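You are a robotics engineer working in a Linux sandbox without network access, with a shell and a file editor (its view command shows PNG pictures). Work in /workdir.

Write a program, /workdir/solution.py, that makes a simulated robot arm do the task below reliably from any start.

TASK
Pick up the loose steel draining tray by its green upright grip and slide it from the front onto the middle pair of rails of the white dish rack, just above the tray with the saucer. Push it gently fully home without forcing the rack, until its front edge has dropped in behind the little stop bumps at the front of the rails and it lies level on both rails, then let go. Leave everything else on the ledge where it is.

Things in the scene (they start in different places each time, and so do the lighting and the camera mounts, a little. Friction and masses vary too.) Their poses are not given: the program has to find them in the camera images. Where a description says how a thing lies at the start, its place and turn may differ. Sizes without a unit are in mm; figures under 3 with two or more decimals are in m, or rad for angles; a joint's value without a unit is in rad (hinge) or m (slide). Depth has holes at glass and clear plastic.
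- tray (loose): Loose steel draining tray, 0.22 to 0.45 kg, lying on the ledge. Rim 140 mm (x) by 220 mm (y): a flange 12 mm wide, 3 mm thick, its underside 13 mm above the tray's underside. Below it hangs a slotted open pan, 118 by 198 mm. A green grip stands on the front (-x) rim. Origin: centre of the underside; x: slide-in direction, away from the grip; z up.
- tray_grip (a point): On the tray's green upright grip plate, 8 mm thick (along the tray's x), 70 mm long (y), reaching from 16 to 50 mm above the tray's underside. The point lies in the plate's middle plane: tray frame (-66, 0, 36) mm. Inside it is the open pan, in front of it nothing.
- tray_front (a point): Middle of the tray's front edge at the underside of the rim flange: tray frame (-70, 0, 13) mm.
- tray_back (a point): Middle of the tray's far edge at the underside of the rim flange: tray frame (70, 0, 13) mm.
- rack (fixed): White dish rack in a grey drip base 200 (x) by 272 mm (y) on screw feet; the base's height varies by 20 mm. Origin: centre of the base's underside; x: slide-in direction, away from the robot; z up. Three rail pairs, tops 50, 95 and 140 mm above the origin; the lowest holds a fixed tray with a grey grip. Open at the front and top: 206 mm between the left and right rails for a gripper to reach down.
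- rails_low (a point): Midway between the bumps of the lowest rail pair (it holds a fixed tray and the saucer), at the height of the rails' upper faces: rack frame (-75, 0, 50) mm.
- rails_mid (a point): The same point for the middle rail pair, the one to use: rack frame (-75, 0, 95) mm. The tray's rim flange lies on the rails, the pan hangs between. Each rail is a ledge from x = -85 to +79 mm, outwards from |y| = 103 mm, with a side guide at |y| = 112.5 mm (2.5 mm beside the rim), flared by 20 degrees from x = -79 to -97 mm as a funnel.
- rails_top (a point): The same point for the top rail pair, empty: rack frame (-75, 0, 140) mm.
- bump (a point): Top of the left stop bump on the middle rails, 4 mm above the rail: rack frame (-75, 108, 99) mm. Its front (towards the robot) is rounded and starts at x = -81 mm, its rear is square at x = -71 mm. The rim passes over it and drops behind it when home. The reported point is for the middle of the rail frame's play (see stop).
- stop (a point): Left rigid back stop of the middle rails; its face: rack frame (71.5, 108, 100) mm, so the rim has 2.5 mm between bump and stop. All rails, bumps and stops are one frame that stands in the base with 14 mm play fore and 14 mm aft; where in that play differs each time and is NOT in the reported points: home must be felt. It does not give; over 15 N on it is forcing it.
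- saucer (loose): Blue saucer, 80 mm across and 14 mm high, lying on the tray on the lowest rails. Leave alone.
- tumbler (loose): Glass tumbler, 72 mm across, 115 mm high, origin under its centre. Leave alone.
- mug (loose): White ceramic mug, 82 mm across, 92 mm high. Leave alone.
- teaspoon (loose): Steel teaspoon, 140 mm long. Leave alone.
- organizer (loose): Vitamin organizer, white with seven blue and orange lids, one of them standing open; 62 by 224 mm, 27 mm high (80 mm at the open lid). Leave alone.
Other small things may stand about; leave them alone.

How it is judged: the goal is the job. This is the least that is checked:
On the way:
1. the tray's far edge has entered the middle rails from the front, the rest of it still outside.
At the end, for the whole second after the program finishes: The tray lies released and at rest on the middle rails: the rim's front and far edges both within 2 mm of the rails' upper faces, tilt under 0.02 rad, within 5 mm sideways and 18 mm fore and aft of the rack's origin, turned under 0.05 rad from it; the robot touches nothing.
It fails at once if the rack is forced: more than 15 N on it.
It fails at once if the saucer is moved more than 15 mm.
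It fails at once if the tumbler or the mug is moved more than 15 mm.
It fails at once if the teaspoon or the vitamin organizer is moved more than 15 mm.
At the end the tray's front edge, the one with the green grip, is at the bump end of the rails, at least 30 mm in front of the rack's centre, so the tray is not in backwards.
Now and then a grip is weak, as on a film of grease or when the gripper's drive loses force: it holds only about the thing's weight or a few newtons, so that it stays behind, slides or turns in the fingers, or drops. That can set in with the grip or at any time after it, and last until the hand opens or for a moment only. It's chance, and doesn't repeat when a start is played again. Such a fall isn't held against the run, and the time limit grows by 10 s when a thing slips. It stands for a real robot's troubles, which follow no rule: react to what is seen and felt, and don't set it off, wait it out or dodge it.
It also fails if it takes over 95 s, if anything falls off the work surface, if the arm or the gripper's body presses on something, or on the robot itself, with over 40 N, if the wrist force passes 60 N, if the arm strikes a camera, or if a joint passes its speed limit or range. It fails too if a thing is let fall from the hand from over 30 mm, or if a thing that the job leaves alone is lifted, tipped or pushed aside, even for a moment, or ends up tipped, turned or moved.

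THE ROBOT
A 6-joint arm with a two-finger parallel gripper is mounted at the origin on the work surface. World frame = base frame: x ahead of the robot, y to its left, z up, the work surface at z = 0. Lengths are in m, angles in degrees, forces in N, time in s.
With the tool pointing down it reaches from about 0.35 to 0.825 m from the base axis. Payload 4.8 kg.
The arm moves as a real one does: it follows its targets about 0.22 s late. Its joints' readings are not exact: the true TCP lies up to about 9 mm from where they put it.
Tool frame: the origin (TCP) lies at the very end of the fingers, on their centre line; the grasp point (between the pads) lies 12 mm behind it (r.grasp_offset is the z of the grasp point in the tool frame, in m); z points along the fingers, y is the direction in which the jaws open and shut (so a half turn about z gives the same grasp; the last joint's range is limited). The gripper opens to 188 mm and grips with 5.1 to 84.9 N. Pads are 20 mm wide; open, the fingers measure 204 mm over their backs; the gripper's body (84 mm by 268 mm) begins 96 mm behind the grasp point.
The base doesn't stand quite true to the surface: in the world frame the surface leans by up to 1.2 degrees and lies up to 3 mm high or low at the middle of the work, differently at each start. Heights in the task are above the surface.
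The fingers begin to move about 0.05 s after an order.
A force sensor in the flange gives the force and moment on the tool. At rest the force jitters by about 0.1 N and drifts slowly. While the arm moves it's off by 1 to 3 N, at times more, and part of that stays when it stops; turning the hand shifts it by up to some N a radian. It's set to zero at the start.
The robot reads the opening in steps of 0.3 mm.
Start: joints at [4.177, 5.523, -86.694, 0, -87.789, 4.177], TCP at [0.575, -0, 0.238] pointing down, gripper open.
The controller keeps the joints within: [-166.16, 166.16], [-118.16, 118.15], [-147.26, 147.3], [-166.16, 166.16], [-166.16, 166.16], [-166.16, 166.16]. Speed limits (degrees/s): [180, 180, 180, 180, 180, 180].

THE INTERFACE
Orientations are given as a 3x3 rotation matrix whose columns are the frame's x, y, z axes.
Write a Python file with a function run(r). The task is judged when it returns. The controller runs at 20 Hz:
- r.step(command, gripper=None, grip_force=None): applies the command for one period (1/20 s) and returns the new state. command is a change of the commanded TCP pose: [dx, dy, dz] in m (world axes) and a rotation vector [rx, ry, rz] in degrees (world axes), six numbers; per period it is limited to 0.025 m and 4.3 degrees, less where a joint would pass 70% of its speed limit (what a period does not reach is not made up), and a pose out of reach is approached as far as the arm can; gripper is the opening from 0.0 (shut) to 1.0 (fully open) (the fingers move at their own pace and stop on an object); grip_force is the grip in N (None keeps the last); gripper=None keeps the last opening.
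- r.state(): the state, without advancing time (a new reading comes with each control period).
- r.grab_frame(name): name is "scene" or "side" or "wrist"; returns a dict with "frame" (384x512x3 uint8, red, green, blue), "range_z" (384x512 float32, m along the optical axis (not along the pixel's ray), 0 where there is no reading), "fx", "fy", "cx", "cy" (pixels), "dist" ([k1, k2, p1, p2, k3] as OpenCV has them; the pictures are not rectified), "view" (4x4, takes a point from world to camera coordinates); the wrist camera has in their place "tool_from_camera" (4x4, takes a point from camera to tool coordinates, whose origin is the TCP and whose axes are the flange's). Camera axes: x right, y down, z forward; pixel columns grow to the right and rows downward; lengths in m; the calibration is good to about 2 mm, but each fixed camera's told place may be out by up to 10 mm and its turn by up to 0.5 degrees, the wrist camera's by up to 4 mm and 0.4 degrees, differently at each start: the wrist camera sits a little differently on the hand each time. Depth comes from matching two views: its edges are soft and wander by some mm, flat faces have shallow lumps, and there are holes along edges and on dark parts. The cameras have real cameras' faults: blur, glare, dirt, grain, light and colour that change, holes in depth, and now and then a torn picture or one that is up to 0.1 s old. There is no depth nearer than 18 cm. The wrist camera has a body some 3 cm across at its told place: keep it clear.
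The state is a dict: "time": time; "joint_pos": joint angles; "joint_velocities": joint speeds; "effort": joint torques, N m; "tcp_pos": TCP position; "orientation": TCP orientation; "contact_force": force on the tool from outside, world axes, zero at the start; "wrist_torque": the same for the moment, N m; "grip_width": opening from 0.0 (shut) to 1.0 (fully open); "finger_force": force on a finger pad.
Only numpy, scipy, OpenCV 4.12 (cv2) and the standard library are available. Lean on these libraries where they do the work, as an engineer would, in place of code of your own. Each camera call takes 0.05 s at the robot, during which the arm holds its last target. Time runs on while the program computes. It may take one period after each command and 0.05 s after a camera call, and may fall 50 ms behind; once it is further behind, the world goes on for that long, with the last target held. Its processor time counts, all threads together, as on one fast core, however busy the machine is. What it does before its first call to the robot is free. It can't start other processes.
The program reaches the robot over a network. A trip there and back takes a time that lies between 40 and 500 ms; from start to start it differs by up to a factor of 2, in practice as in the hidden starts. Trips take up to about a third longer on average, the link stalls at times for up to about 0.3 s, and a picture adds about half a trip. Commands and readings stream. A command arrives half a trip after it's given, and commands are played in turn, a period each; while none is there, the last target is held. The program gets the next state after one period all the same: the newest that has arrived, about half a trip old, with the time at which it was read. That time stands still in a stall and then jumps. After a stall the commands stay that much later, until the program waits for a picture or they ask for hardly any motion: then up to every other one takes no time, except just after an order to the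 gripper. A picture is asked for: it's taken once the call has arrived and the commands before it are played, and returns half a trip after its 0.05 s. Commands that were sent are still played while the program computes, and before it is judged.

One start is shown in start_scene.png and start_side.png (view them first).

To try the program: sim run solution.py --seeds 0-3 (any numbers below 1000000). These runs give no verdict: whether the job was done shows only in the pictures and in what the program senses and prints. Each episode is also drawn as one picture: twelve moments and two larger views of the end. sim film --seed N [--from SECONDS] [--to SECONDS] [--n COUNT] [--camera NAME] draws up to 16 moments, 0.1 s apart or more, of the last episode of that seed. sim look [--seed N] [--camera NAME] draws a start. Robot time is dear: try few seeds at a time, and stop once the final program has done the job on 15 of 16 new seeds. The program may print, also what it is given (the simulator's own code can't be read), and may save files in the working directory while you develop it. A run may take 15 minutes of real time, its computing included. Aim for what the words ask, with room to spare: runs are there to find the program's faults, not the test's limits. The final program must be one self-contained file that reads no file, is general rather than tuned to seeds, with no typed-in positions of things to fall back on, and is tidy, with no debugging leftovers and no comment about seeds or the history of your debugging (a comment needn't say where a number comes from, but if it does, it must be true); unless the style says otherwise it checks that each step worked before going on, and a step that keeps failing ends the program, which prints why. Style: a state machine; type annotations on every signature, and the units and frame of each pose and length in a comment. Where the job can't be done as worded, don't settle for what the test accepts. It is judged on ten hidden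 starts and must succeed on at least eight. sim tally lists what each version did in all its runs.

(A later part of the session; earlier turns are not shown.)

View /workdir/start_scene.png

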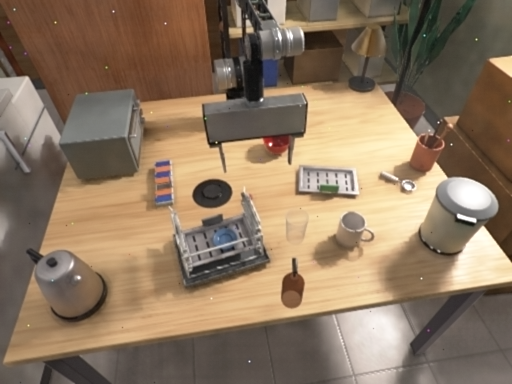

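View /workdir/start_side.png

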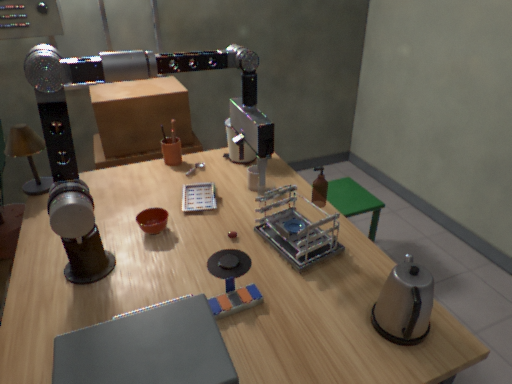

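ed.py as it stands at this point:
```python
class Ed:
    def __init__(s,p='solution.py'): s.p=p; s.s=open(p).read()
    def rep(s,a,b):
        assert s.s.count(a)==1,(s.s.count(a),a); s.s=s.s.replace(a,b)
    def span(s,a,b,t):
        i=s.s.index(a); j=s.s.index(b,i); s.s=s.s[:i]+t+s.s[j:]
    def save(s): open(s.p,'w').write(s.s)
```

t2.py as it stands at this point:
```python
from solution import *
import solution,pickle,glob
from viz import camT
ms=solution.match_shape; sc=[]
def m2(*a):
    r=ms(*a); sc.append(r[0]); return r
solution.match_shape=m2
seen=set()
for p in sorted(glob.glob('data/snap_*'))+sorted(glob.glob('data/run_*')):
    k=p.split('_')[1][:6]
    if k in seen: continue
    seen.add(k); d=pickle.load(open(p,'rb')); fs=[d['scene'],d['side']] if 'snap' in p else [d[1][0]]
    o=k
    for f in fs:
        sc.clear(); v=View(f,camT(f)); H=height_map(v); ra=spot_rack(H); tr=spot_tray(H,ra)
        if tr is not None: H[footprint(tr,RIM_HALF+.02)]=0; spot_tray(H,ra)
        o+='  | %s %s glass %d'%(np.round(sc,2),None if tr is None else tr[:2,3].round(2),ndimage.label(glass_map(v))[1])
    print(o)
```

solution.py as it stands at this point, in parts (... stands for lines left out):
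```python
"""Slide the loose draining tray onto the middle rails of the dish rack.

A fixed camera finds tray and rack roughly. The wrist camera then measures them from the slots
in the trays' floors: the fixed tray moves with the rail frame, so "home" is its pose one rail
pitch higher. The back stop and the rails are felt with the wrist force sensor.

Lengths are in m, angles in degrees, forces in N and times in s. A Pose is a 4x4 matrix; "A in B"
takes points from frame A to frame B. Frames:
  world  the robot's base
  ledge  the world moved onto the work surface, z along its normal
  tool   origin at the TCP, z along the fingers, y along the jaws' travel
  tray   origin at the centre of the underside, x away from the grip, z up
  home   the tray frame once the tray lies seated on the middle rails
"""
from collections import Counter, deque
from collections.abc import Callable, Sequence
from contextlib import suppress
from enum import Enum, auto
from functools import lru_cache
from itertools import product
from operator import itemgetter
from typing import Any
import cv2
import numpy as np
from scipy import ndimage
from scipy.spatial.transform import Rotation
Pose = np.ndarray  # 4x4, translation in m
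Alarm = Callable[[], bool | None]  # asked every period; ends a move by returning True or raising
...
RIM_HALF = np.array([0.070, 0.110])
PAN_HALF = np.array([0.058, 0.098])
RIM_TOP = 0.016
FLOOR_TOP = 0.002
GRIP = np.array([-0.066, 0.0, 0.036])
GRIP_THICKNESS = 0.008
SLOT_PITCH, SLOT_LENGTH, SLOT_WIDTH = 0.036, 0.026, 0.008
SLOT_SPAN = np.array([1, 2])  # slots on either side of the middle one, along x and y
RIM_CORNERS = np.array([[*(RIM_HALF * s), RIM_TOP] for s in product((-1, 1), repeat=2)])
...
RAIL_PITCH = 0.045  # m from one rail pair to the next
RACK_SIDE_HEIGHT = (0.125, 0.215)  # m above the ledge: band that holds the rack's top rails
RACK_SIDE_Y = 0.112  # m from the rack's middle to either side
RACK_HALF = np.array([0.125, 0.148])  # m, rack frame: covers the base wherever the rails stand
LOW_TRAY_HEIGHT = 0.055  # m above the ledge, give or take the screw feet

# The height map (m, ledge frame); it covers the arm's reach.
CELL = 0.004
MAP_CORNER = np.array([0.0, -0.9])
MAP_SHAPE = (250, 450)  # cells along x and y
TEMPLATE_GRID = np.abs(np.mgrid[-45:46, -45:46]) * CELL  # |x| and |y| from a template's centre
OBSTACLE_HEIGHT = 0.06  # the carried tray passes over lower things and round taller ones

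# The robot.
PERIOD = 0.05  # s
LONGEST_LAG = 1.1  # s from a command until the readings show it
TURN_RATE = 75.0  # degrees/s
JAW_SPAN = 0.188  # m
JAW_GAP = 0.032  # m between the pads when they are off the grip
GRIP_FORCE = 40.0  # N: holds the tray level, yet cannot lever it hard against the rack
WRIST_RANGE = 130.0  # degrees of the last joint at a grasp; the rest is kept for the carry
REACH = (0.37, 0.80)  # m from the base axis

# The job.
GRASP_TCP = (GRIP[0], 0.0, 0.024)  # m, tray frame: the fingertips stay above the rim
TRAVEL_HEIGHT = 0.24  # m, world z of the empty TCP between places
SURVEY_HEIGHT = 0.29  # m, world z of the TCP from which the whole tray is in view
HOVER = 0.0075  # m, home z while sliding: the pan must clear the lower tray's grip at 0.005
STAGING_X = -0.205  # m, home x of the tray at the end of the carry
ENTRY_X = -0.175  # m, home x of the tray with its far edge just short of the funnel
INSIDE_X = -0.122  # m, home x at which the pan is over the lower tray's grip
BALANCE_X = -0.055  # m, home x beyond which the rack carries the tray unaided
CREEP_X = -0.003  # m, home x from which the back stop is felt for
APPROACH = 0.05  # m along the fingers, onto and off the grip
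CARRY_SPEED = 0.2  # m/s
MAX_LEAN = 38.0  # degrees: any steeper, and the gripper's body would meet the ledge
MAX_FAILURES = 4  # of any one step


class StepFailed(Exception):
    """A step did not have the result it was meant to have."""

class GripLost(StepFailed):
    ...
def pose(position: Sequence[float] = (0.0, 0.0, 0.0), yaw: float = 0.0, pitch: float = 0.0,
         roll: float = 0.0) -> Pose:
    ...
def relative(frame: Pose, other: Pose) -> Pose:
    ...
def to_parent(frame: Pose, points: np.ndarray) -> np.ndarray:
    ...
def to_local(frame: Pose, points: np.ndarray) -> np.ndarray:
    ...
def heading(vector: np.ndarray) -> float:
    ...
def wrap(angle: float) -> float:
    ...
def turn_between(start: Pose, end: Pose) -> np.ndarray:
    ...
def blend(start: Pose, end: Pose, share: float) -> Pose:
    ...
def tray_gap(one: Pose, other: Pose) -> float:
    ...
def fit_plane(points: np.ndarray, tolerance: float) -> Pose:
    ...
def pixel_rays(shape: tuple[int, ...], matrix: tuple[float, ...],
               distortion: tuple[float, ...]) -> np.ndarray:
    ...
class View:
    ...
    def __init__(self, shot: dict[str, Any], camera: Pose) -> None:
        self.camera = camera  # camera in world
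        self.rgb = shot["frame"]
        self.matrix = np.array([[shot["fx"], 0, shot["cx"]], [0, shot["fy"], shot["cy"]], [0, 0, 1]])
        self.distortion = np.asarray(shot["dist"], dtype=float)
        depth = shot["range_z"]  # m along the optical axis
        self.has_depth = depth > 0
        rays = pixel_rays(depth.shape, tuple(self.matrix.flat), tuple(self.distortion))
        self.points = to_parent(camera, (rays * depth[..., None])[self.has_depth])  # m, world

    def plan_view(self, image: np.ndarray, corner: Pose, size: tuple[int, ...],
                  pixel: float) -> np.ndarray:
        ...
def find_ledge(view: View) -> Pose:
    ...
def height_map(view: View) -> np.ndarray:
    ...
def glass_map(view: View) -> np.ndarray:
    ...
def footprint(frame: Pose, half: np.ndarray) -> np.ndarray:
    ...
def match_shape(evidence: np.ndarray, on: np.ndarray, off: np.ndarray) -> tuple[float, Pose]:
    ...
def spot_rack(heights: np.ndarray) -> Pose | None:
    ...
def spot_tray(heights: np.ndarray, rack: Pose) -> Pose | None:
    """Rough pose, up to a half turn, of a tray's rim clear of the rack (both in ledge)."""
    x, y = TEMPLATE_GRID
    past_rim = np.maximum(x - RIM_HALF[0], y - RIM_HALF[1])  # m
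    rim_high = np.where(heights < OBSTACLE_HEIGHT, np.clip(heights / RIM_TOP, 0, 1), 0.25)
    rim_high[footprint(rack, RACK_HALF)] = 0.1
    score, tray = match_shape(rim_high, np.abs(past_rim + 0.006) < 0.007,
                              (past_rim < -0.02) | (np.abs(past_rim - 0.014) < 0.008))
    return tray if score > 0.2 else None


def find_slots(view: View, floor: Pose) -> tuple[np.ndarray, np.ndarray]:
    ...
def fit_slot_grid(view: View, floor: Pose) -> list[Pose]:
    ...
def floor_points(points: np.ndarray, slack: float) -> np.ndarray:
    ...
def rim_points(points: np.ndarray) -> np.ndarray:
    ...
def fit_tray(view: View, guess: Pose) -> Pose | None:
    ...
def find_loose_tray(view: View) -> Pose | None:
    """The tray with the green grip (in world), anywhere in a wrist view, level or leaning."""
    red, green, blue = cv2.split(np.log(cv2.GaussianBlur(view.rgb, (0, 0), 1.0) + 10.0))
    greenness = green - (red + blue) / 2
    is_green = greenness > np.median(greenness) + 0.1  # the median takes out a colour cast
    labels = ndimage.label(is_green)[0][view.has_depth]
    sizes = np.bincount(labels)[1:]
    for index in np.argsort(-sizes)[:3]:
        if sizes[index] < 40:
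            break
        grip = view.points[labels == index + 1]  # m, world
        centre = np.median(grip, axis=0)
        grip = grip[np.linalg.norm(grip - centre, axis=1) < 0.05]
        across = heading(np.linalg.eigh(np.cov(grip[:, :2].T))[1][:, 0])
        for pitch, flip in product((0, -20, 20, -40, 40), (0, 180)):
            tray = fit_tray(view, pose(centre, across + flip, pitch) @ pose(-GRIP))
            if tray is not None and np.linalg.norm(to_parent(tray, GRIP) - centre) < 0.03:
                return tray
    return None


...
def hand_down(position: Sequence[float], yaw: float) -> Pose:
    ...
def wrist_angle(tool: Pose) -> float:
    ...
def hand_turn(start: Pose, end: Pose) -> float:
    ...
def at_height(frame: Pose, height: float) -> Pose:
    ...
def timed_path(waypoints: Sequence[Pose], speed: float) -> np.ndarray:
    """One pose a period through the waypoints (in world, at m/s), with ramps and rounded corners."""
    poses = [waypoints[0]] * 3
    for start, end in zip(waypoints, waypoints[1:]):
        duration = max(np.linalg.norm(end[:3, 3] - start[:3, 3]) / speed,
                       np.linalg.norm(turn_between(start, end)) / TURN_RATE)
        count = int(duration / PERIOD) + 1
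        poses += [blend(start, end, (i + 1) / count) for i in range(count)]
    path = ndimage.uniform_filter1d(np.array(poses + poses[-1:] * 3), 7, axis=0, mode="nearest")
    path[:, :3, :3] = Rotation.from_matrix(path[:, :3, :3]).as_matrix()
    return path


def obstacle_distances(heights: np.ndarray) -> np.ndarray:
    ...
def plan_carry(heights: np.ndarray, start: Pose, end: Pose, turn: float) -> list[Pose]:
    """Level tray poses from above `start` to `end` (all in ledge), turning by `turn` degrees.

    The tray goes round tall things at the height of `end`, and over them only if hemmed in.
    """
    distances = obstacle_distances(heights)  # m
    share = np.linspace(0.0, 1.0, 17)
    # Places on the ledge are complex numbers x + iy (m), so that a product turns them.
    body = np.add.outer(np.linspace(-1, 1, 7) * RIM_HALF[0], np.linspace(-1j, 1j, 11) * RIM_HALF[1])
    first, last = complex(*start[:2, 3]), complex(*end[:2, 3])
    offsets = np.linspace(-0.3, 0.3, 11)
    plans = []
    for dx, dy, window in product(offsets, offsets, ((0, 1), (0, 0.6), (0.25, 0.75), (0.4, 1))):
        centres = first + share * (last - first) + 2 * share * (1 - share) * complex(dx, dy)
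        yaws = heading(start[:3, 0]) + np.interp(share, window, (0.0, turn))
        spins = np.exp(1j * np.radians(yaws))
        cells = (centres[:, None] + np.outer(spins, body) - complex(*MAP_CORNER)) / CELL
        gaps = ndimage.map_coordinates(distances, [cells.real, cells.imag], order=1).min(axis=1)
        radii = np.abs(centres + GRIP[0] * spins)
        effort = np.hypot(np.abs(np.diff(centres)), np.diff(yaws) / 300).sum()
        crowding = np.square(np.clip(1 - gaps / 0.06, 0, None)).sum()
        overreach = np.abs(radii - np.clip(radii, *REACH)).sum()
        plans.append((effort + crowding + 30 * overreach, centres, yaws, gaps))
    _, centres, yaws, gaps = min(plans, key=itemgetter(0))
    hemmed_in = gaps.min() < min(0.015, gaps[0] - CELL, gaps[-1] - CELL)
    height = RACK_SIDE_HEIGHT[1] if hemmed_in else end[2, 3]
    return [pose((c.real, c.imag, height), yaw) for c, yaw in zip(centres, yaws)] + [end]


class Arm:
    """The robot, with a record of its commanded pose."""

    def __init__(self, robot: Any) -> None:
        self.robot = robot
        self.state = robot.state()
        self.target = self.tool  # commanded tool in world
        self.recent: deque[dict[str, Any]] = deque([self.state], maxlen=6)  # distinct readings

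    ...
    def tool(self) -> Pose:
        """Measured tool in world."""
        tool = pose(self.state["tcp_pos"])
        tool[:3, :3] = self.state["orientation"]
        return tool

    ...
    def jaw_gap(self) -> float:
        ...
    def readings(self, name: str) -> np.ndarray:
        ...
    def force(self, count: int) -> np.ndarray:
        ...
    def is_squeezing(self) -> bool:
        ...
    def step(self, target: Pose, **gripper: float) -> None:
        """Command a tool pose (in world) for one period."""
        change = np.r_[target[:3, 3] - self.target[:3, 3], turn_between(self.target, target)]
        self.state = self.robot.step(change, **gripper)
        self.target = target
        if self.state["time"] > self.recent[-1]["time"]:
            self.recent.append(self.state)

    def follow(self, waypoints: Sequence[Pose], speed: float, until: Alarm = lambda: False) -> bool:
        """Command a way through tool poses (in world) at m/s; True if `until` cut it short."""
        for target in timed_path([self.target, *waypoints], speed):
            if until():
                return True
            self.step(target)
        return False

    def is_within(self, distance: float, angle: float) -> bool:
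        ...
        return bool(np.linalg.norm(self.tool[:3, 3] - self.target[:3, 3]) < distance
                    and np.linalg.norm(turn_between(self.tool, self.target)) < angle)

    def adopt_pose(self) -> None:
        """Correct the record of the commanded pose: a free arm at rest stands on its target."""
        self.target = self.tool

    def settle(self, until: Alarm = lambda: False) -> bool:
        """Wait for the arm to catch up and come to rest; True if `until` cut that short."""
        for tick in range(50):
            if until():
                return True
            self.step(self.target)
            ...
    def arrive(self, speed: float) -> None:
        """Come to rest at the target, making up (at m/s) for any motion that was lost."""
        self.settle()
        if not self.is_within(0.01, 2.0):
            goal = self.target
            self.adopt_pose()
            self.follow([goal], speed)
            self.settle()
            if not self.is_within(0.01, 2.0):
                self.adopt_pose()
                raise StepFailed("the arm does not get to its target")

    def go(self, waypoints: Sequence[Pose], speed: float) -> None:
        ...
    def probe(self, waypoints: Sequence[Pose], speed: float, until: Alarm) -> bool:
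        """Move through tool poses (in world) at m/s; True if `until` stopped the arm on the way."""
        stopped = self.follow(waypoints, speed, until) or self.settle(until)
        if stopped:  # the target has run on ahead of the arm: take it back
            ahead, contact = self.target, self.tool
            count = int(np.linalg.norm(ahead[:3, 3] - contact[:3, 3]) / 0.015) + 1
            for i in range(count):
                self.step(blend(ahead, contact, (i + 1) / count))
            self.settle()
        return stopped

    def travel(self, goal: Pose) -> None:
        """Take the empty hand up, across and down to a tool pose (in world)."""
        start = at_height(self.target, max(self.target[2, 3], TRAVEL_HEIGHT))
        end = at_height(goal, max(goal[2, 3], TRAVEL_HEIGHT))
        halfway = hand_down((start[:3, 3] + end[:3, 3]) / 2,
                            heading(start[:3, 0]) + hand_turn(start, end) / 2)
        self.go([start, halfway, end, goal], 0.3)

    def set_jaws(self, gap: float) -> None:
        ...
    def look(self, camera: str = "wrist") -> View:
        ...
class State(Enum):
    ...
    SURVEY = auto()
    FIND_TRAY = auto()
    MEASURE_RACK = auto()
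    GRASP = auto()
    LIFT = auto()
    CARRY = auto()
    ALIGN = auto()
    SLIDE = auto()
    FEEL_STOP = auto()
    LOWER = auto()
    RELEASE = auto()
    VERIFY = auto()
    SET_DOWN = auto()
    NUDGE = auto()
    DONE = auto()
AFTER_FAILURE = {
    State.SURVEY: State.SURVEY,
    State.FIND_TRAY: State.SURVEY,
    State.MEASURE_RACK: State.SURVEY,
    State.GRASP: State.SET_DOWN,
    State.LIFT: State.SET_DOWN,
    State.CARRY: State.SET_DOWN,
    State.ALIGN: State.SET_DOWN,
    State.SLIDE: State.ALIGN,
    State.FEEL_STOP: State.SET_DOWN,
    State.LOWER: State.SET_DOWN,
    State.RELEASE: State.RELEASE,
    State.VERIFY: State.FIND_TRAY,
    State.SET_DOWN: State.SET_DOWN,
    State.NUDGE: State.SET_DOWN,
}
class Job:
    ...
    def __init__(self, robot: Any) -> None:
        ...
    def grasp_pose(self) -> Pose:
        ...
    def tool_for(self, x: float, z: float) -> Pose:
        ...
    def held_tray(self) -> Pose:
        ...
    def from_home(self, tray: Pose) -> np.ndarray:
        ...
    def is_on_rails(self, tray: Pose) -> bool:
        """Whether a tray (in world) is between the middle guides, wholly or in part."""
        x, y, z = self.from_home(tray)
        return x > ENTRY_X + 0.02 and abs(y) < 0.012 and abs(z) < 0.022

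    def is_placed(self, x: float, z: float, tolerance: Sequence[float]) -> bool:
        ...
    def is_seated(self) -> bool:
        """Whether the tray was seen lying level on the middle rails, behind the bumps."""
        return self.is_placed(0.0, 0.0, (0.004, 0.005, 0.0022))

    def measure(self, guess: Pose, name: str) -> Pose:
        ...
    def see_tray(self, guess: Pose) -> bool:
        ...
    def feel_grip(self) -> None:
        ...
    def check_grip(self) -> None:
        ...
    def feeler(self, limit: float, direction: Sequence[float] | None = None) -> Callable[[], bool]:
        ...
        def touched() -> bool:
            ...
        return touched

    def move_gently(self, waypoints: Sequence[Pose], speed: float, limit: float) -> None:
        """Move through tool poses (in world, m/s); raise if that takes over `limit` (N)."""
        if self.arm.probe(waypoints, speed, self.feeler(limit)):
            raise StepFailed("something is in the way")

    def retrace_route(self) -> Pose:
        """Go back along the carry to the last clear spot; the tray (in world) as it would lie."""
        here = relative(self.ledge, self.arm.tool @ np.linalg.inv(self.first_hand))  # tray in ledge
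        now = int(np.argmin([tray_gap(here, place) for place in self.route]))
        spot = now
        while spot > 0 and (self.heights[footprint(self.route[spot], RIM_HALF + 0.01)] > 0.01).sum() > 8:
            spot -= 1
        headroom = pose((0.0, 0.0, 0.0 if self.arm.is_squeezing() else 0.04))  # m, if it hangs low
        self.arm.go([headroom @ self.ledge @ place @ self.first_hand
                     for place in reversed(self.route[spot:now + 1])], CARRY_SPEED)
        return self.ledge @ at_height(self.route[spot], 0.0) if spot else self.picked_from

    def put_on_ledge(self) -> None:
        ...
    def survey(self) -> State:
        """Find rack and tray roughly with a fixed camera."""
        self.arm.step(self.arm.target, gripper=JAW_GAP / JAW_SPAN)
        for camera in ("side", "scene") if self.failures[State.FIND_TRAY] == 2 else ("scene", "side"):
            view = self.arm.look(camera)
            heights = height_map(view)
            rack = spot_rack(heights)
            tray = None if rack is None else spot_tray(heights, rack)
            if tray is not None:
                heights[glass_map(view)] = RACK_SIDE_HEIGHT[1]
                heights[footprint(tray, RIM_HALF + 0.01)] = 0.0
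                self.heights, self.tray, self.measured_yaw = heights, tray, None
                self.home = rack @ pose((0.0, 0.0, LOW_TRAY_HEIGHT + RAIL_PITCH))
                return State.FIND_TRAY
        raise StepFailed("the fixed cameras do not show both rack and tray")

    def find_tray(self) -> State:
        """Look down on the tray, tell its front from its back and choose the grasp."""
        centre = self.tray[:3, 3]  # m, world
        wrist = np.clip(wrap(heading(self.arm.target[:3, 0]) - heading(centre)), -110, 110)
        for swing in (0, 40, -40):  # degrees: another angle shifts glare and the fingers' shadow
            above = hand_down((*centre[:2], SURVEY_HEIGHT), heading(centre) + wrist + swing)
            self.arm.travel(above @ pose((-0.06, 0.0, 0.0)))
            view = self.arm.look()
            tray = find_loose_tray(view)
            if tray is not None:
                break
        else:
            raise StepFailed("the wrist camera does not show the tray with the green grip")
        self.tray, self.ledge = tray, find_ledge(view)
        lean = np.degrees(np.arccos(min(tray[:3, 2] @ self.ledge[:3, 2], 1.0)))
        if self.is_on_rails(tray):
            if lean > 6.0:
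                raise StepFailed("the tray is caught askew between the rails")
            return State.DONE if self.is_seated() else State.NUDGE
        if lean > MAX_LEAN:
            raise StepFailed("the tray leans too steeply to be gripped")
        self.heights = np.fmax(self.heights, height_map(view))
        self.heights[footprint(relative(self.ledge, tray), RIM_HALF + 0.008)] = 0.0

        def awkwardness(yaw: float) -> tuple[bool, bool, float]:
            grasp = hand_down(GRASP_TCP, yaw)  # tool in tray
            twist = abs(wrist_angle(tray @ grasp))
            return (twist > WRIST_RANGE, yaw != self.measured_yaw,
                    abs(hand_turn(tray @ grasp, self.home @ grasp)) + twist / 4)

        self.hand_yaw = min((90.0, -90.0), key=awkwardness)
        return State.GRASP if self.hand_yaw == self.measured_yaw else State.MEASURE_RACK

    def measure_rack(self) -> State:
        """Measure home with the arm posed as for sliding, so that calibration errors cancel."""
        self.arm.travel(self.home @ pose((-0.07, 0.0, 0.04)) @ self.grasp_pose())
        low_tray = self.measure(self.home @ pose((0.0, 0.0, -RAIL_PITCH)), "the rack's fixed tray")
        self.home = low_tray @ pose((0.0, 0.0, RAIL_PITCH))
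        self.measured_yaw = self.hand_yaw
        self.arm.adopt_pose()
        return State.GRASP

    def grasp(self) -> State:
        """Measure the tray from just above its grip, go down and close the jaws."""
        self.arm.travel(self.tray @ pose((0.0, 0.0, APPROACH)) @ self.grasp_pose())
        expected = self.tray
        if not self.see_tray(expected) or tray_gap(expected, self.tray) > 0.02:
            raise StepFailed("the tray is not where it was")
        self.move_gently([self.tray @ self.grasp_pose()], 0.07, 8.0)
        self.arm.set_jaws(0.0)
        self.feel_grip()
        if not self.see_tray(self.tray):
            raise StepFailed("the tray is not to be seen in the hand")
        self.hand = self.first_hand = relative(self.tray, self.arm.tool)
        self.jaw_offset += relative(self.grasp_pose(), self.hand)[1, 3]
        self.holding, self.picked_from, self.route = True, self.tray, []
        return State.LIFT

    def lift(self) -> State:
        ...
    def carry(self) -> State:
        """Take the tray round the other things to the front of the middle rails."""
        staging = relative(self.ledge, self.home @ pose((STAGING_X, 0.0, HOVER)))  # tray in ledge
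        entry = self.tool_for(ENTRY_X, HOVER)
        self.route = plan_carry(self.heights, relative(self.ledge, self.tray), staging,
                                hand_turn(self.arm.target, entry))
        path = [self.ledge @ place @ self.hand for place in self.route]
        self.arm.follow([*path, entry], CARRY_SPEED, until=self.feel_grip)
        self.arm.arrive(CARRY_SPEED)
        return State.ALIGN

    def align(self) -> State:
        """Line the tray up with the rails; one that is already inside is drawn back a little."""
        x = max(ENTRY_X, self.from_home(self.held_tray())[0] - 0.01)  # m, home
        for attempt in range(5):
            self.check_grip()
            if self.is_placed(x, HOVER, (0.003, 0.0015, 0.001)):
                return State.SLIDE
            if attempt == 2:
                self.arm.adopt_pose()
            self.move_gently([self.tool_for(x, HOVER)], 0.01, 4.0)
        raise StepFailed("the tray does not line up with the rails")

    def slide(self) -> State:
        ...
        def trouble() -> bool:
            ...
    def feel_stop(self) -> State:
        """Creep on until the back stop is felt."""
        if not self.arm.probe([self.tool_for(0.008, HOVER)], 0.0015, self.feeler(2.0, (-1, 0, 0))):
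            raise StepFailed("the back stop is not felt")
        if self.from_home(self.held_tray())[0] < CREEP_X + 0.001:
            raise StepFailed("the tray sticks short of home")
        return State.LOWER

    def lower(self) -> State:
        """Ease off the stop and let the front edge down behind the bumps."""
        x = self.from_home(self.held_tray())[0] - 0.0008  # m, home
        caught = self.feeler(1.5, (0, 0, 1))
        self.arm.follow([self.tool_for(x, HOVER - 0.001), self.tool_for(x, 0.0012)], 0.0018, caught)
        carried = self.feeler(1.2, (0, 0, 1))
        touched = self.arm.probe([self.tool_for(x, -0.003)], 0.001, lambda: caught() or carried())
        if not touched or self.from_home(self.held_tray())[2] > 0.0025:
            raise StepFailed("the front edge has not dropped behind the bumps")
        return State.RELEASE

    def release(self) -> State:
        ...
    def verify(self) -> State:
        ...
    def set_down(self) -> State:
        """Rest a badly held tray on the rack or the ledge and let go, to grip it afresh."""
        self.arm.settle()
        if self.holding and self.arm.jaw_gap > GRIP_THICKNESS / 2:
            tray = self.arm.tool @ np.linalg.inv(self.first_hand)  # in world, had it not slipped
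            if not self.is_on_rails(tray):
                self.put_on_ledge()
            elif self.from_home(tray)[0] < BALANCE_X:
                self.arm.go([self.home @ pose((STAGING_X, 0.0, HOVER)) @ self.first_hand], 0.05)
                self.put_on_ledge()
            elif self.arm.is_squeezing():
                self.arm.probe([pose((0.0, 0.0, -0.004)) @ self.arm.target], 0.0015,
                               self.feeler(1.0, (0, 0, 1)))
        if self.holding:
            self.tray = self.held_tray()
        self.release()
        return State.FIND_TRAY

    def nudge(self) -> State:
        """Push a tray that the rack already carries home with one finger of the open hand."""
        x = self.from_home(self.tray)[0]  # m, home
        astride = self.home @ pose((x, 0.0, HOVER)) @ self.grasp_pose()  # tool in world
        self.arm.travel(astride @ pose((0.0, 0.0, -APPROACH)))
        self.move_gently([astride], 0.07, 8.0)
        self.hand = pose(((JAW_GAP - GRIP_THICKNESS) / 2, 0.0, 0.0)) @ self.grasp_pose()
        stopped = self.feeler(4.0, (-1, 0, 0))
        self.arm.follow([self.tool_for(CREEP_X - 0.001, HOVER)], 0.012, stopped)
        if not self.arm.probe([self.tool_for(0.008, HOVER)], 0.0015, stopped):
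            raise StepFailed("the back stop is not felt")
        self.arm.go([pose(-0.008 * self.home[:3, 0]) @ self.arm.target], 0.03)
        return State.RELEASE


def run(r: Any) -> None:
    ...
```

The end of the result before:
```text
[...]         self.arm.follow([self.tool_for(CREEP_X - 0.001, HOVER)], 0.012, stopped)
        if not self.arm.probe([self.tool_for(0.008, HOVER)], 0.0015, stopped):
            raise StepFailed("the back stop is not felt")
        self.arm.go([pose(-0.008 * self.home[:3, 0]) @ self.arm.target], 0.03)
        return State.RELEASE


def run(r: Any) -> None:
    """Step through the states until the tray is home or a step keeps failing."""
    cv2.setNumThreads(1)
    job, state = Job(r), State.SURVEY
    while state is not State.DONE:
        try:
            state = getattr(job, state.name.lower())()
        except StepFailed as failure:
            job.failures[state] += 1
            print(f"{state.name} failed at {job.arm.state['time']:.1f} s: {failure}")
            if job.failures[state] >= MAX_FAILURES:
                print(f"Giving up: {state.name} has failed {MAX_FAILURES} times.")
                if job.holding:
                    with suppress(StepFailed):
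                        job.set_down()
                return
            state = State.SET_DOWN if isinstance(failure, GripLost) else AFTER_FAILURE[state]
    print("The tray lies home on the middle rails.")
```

```bash
cd /workdir; python3 - <<'E'
from ed import Ed
e=Ed()
e.span('        """Find rack and tray roughly','    def find_tray(','''        """Find rack, tray and obstacles roughly with the scene camera."""
        self.arm.step(self.arm.target, gripper=JAW_GAP / JAW_SPAN)
        view = self.arm.look("scene")
        heights = height_map(view)  # m above the ledge
        rack = spot_rack(heights)  # in ledge, which is near enough the world for a first look
        if rack is None:
            raise StepFailed("the scene camera does not show the rack")
        tray = spot_tray(heights, rack)  # likewise in ledge
        if tray is None:
            raise StepFailed("the scene camera does not show the tray")
        heights[glass_map(view)] = RACK_SIDE_HEIGHT[1]
        heights[footprint(tray, RIM_HALF + MAP_MARGIN)] = 0.0
        self.heights, self.tray, self.measured_yaw = heights, tray, None
        self.home = rack @ pose((0.0, 0.0, LOW_TRAY_HEIGHT + RAIL_PITCH))
        return State.FIND_TRAY

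''')
e.rep('A fixed camera finds','The scene camera finds')
e.rep('if score > 0.2 else','if score > 0.22 else')
e.rep('OBSTACLE_HEIGHT = 0.06','MAP_MARGIN = 0.01  # added round the tray\'s outline\nOBSTACLE_HEIGHT = 0.06')
e.rep('RIM_HALF + 0.008)]','RIM_HALF + MAP_MARGIN)]')
e.span('        if sizes[index] < 40:','        across =','''        grip = view.points[labels == index + 1]  # m, world
        if len(grip) < 40:
            break
        centre = np.median(grip, axis=0)  # m, world
        grip = grip[np.linalg.norm(grip - centre, axis=1) < 0.05]
        if len(grip) < 20:
            continue
''')
e.rep('''        while spot > 0 and (self.heights[footprint(self.route[spot], RIM_HALF + 0.01)] > 0.01).sum() > 8:
''','''        while spot > 0 and not self.is_clear(self.route[spot]):
''')
e.rep('''    def retrace_route(''','''    def is_clear(self, place: Pose) -> bool:
        """Whether nothing over 0.01 m high lies on the ledge under a tray pose (in ledge)."""
        return bool((self.heights[footprint(place, RIM_HALF + MAP_MARGIN)] > 0.01).sum() <= 8)

    def retrace_route(''')
e.s=e.s.replace('until: Alarm = lambda: False','until: Alarm = never')
e.rep('class Arm:','''def never() -> bool:
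    """The alarm that lets a move run to its end."""
    return False


class Arm:''')
e.rep('''        touched = self.arm.probe([self.tool_for(x, -0.003)], 0.001, lambda: caught() or carried())
        if not touched or self.from_home(self.held_tray())[2] > 0.0025:''','''
        def landed() -> bool:
            return caught() or carried()

        touched = self.arm.probe([self.tool_for(x, -0.003)], 0.001, landed)
        if not touched or self.from_home(self.held_tray())[2] > 0.0025:  # m, home z''')
e.rep('"""One pose a period through the waypoints (in world, at m/s), with ramps and rounded corners."""','"""One pose a period through the waypoints (in world, at m/s), ramped and rounded off."""')
e.rep('''        self.matrix = np.array([[shot["fx"], 0, shot["cx"]], [0, shot["fy"], shot["cy"]], [0, 0, 1]])''','''        self.matrix = np.array([[shot["fx"], 0.0, shot["cx"]],
                                [0.0, shot["fy"], shot["cy"]],
                                [0.0, 0.0, 1.0]])''')
e.rep('N: holds the tray level, yet cannot lever it hard against the rack','N: holds the tray level; more would lever a tipped tray harder on the rack')
e.rep('''  home   the tray''','''  rack   origin under the middle of the rails, x the slide-in direction, z up
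  home   the tray''')
for a,c in [
 ('heading(centre) + wrist + swing)\n',None),
 ('self.arm.travel(above @ pose((-0.06, 0.0, 0.0)))','m, tool x: centres the camera'),
 ('        expected = self.tray','in world'),
 ('        entry = self.tool_for(ENTRY_X, HOVER)','tool in world'),
 ('@ self.hand for place in self.route]','tool in world'),
 ('        x, y, z = self.from_home(tray)','m, home'),
 ('(0.004, 0.005, 0.0022))','m, home axes'),
 ('(0.003, 0.0015, 0.001)):','m, home axes'),
 ('            ahead, contact = self.target, self.tool','tool in world'),
 ('            goal = self.target','tool in world'),
 ('max(self.target[2, 3], TRAVEL_HEIGHT))','tool in world'),
 ('max(goal[2, 3], TRAVEL_HEIGHT))','tool in world'),
 ('hand_turn(start, end) / 2)','tool in world'),
 ('    offsets = np.linspace(-0.3, 0.3, 11)','m, ledge: how far the curve is pulled aside'),
 ('        radii = np.abs(centres + GRIP[0] * spins)','m from the base axis'),
 ('gaps[-1] - CELL)','m to tall things'),
 ('if hemmed_in else end[2, 3]','m, ledge z'),
 ('self.ledge[:3, 2], 1.0)))','degrees'),
 ('@ self.arm.target], 0.03)','m, home x'),
 ]:
    if c: e.rep(a+'\n',a+'  # '+c+'\n')
e.rep("  # m, if it hangs low","  # m, world z")
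e.rep("        headroom = pose(","        # In slack jaws the far edge hangs low, so the way back is taken higher.\n        headroom = pose(")
e.rep('''        self.arm.travel(self.home @ pose((-0.07, 0.0, 0.04)) @ self.grasp_pose())
''','''        viewpoint = pose((-0.07, 0.0, 0.04)) @ self.grasp_pose()  # tool in home, m
        self.arm.travel(self.home @ viewpoint)
''')
e.s=e.s.replace('self.tool_for(0.008, HOVER)], 0.0015','self.tool_for(BEYOND_X, HOVER)], CREEP_SPEED')
e.rep('''        if not self.arm.probe([self.tool_for(BEYOND_X, HOVER)], CREEP_SPEED, self.feeler(2.0, (-1, 0, 0))):''','''        stopped = self.feeler(2.0, (-1, 0, 0))
        if not self.arm.probe([self.tool_for(BEYOND_X, HOVER)], CREEP_SPEED, stopped):''')
e.rep('''                self.arm.probe([pose((0.0, 0.0, -0.004)) @ self.arm.target], 0.0015,
                               self.feeler(1.0, (0, 0, 1)))''','''                lowered = pose((0.0, 0.0, -0.004)) @ self.arm.target  # tool in world, m
                self.arm.probe([lowered], CREEP_SPEED, self.feeler(1.0, (0, 0, 1)))''')
e.rep('APPROACH = 0.05 ','BEYOND_X = 0.008  # m, home x by which it must have been felt\nAPPROACH = 0.05 ')
e.rep('MAX_LEAN =','CREEP_SPEED = 0.0015  # m/s: slow enough to stop within a few N despite the lag\nMAX_LEAN =')
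e.save()
E
awk 'length>100{print FNR": "length}' solution.py; grep -n lambda solution.py; python3 -c "import solution"; sim run solution.py --seeds 1000-1003
```

```text
seed 1000: ran (58.87 s, 0.77 s of it while the program computed)
  peaks (forces smoothed over 0.04 s; joint_speed as a share of its limit): {'wrist_N': 6.38, 'joint_speed': 0.58}
  printed:
    LIFT failed at 18.0 s: the tray has slipped by 2.3 mm and 0.6 degrees
    The tray lies home on the middle rails.
seed 1001: ran (46.14 s, 0.69 s of it while the program computed)
  peaks (forces smoothed over 0.04 s; joint_speed as a share of its limit): {'wrist_N': 5.8, 'joint_speed': 0.34}
  printed:
    The tray lies home on the middle rails.
seed 1002: ran (47.9 s, 0.69 s of it while the program computed)
  peaks (forces smoothed over 0.04 s; joint_speed as a share of its limit): {'wrist_N': 6.42, 'joint_speed': 0.59}
  printed:
    The tray lies home on the middle rails.
seed 1003: ran (47.4 s, 0.7 s of it while the program computed)
  peaks (forces smoothed over 0.04 s; joint_speed as a share of its limit): {'wrist_N': 4.93, 'joint_speed': 0.4}
  printed:
    The tray lies home on the middle rails.
seed 1000 drawn, picture: /workdir/pics/film_33_1000.png
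seed 1001 drawn, picture: /workdir/pics/film_33_1001.png
seed 1002 drawn, picture: /workdir/pics/film_33_1002.png
seed 1003 drawn, picture: /workdir/pics/film_33_1003.png
4 run
```

View /workdir/pics/film_33_1000.png

```bash
cd /workdir; sim run solution.py --seeds 1004-1009
```

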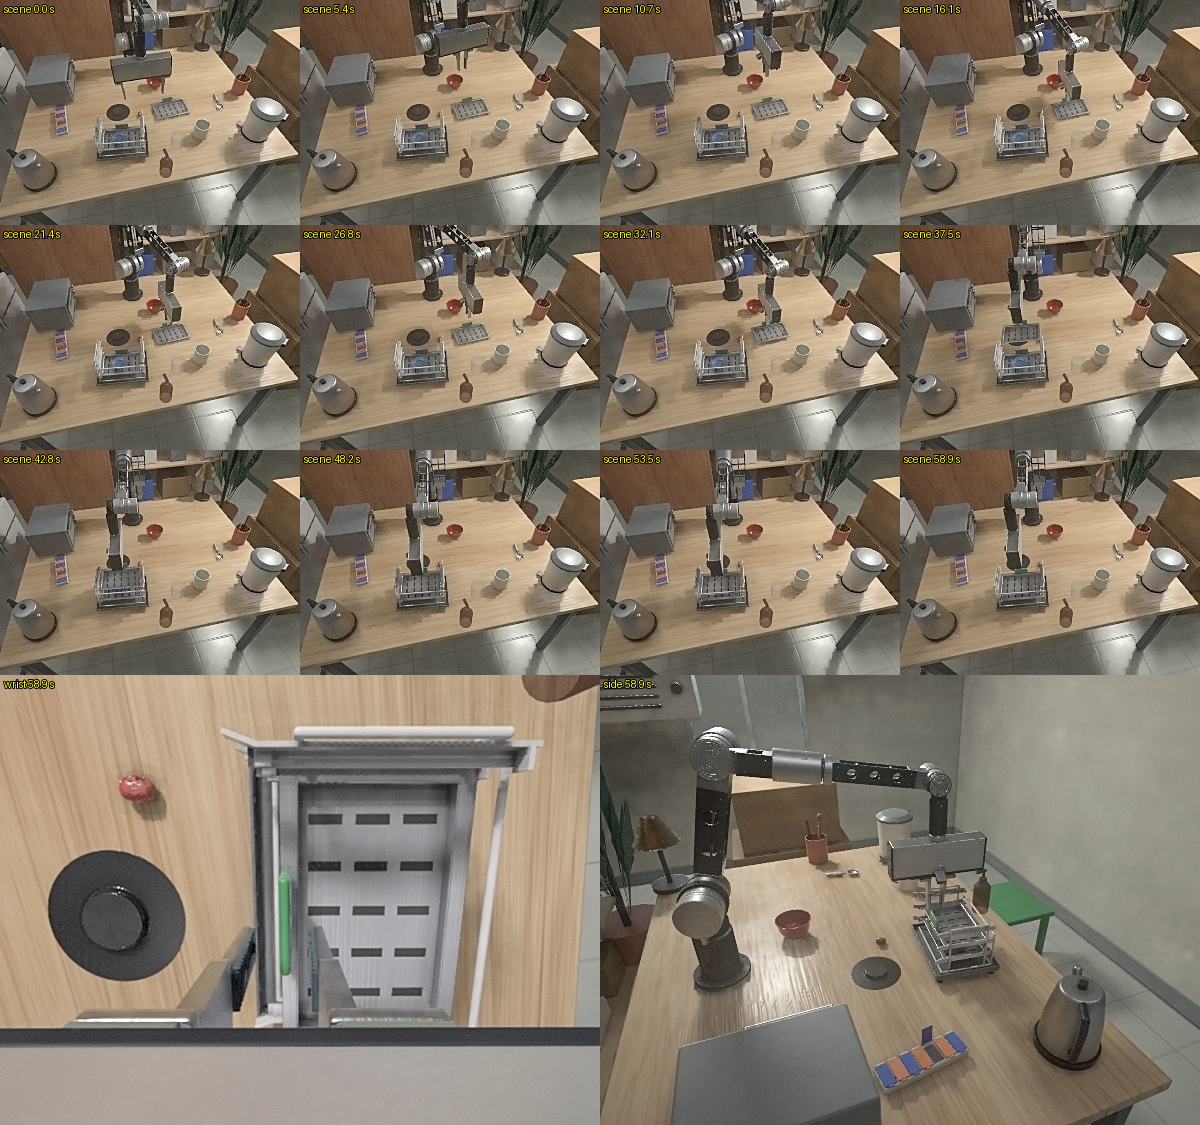

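```text
seed 1004: ran (45.71 s, 0.68 s of it while the program computed)
  peaks (forces smoothed over 0.04 s; joint_speed as a share of its limit): {'wrist_N': 6.13, 'joint_speed': 0.46}
  printed:
    The tray lies home on the middle rails.
seed 1005: ran (45.26 s, 0.68 s of it while the program computed)
  peaks (forces smoothed over 0.04 s; joint_speed as a share of its limit): {'wrist_N': 5.62, 'joint_speed': 0.38}
  printed:
    The tray lies home on the middle rails.
seed 1006: ran (45.26 s, 0.67 s of it while the program computed)
  peaks (forces smoothed over 0.04 s; joint_speed as a share of its limit): {'wrist_N': 6.47, 'joint_speed': 0.49}
  printed:
    The tray lies home on the middle rails.
seed 1007: ran (44.85 s, 0.68 s of it while the program computed)
  peaks (forces smoothed over 0.04 s; joint_speed as a share of its limit): {'wrist_N': 6.37, 'joint_speed': 0.56}
  printed:
    The tray lies home on the middle rails.
seed 1008: ran (44.58 s, 0.65 s of it while the program computed)
  peaks (forces smoothed over 0.04 s; joint_speed as a share of its limit): {'wrist_N': 4.36, 'joint_speed': 0.31}
  printed:
    The tray lies home on the middle rails.
seed 1009: ran (48.83 s, 0.62 s of it while the program computed)
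  peaks (forces smoothed over 0.04 s; joint_speed as a share of its limit): {'wrist_N': 7.34, 'joint_speed': 0.45}
  printed:
    The tray lies home on the middle rails.
seed 1004 drawn, picture: /workdir/pics/film_39_1004.png
seed 1005 drawn, picture: /workdir/pics/film_39_1005.png
seed 1006 drawn, picture: /workdir/pics/film_39_1006.png
seed 1007 drawn, picture: /workdir/pics/film_39_1007.png
seed 1008 drawn, picture: /workdir/pics/film_39_1008.png
seed 1009 drawn, picture: /workdir/pics/film_39_1009.png
6 run
```

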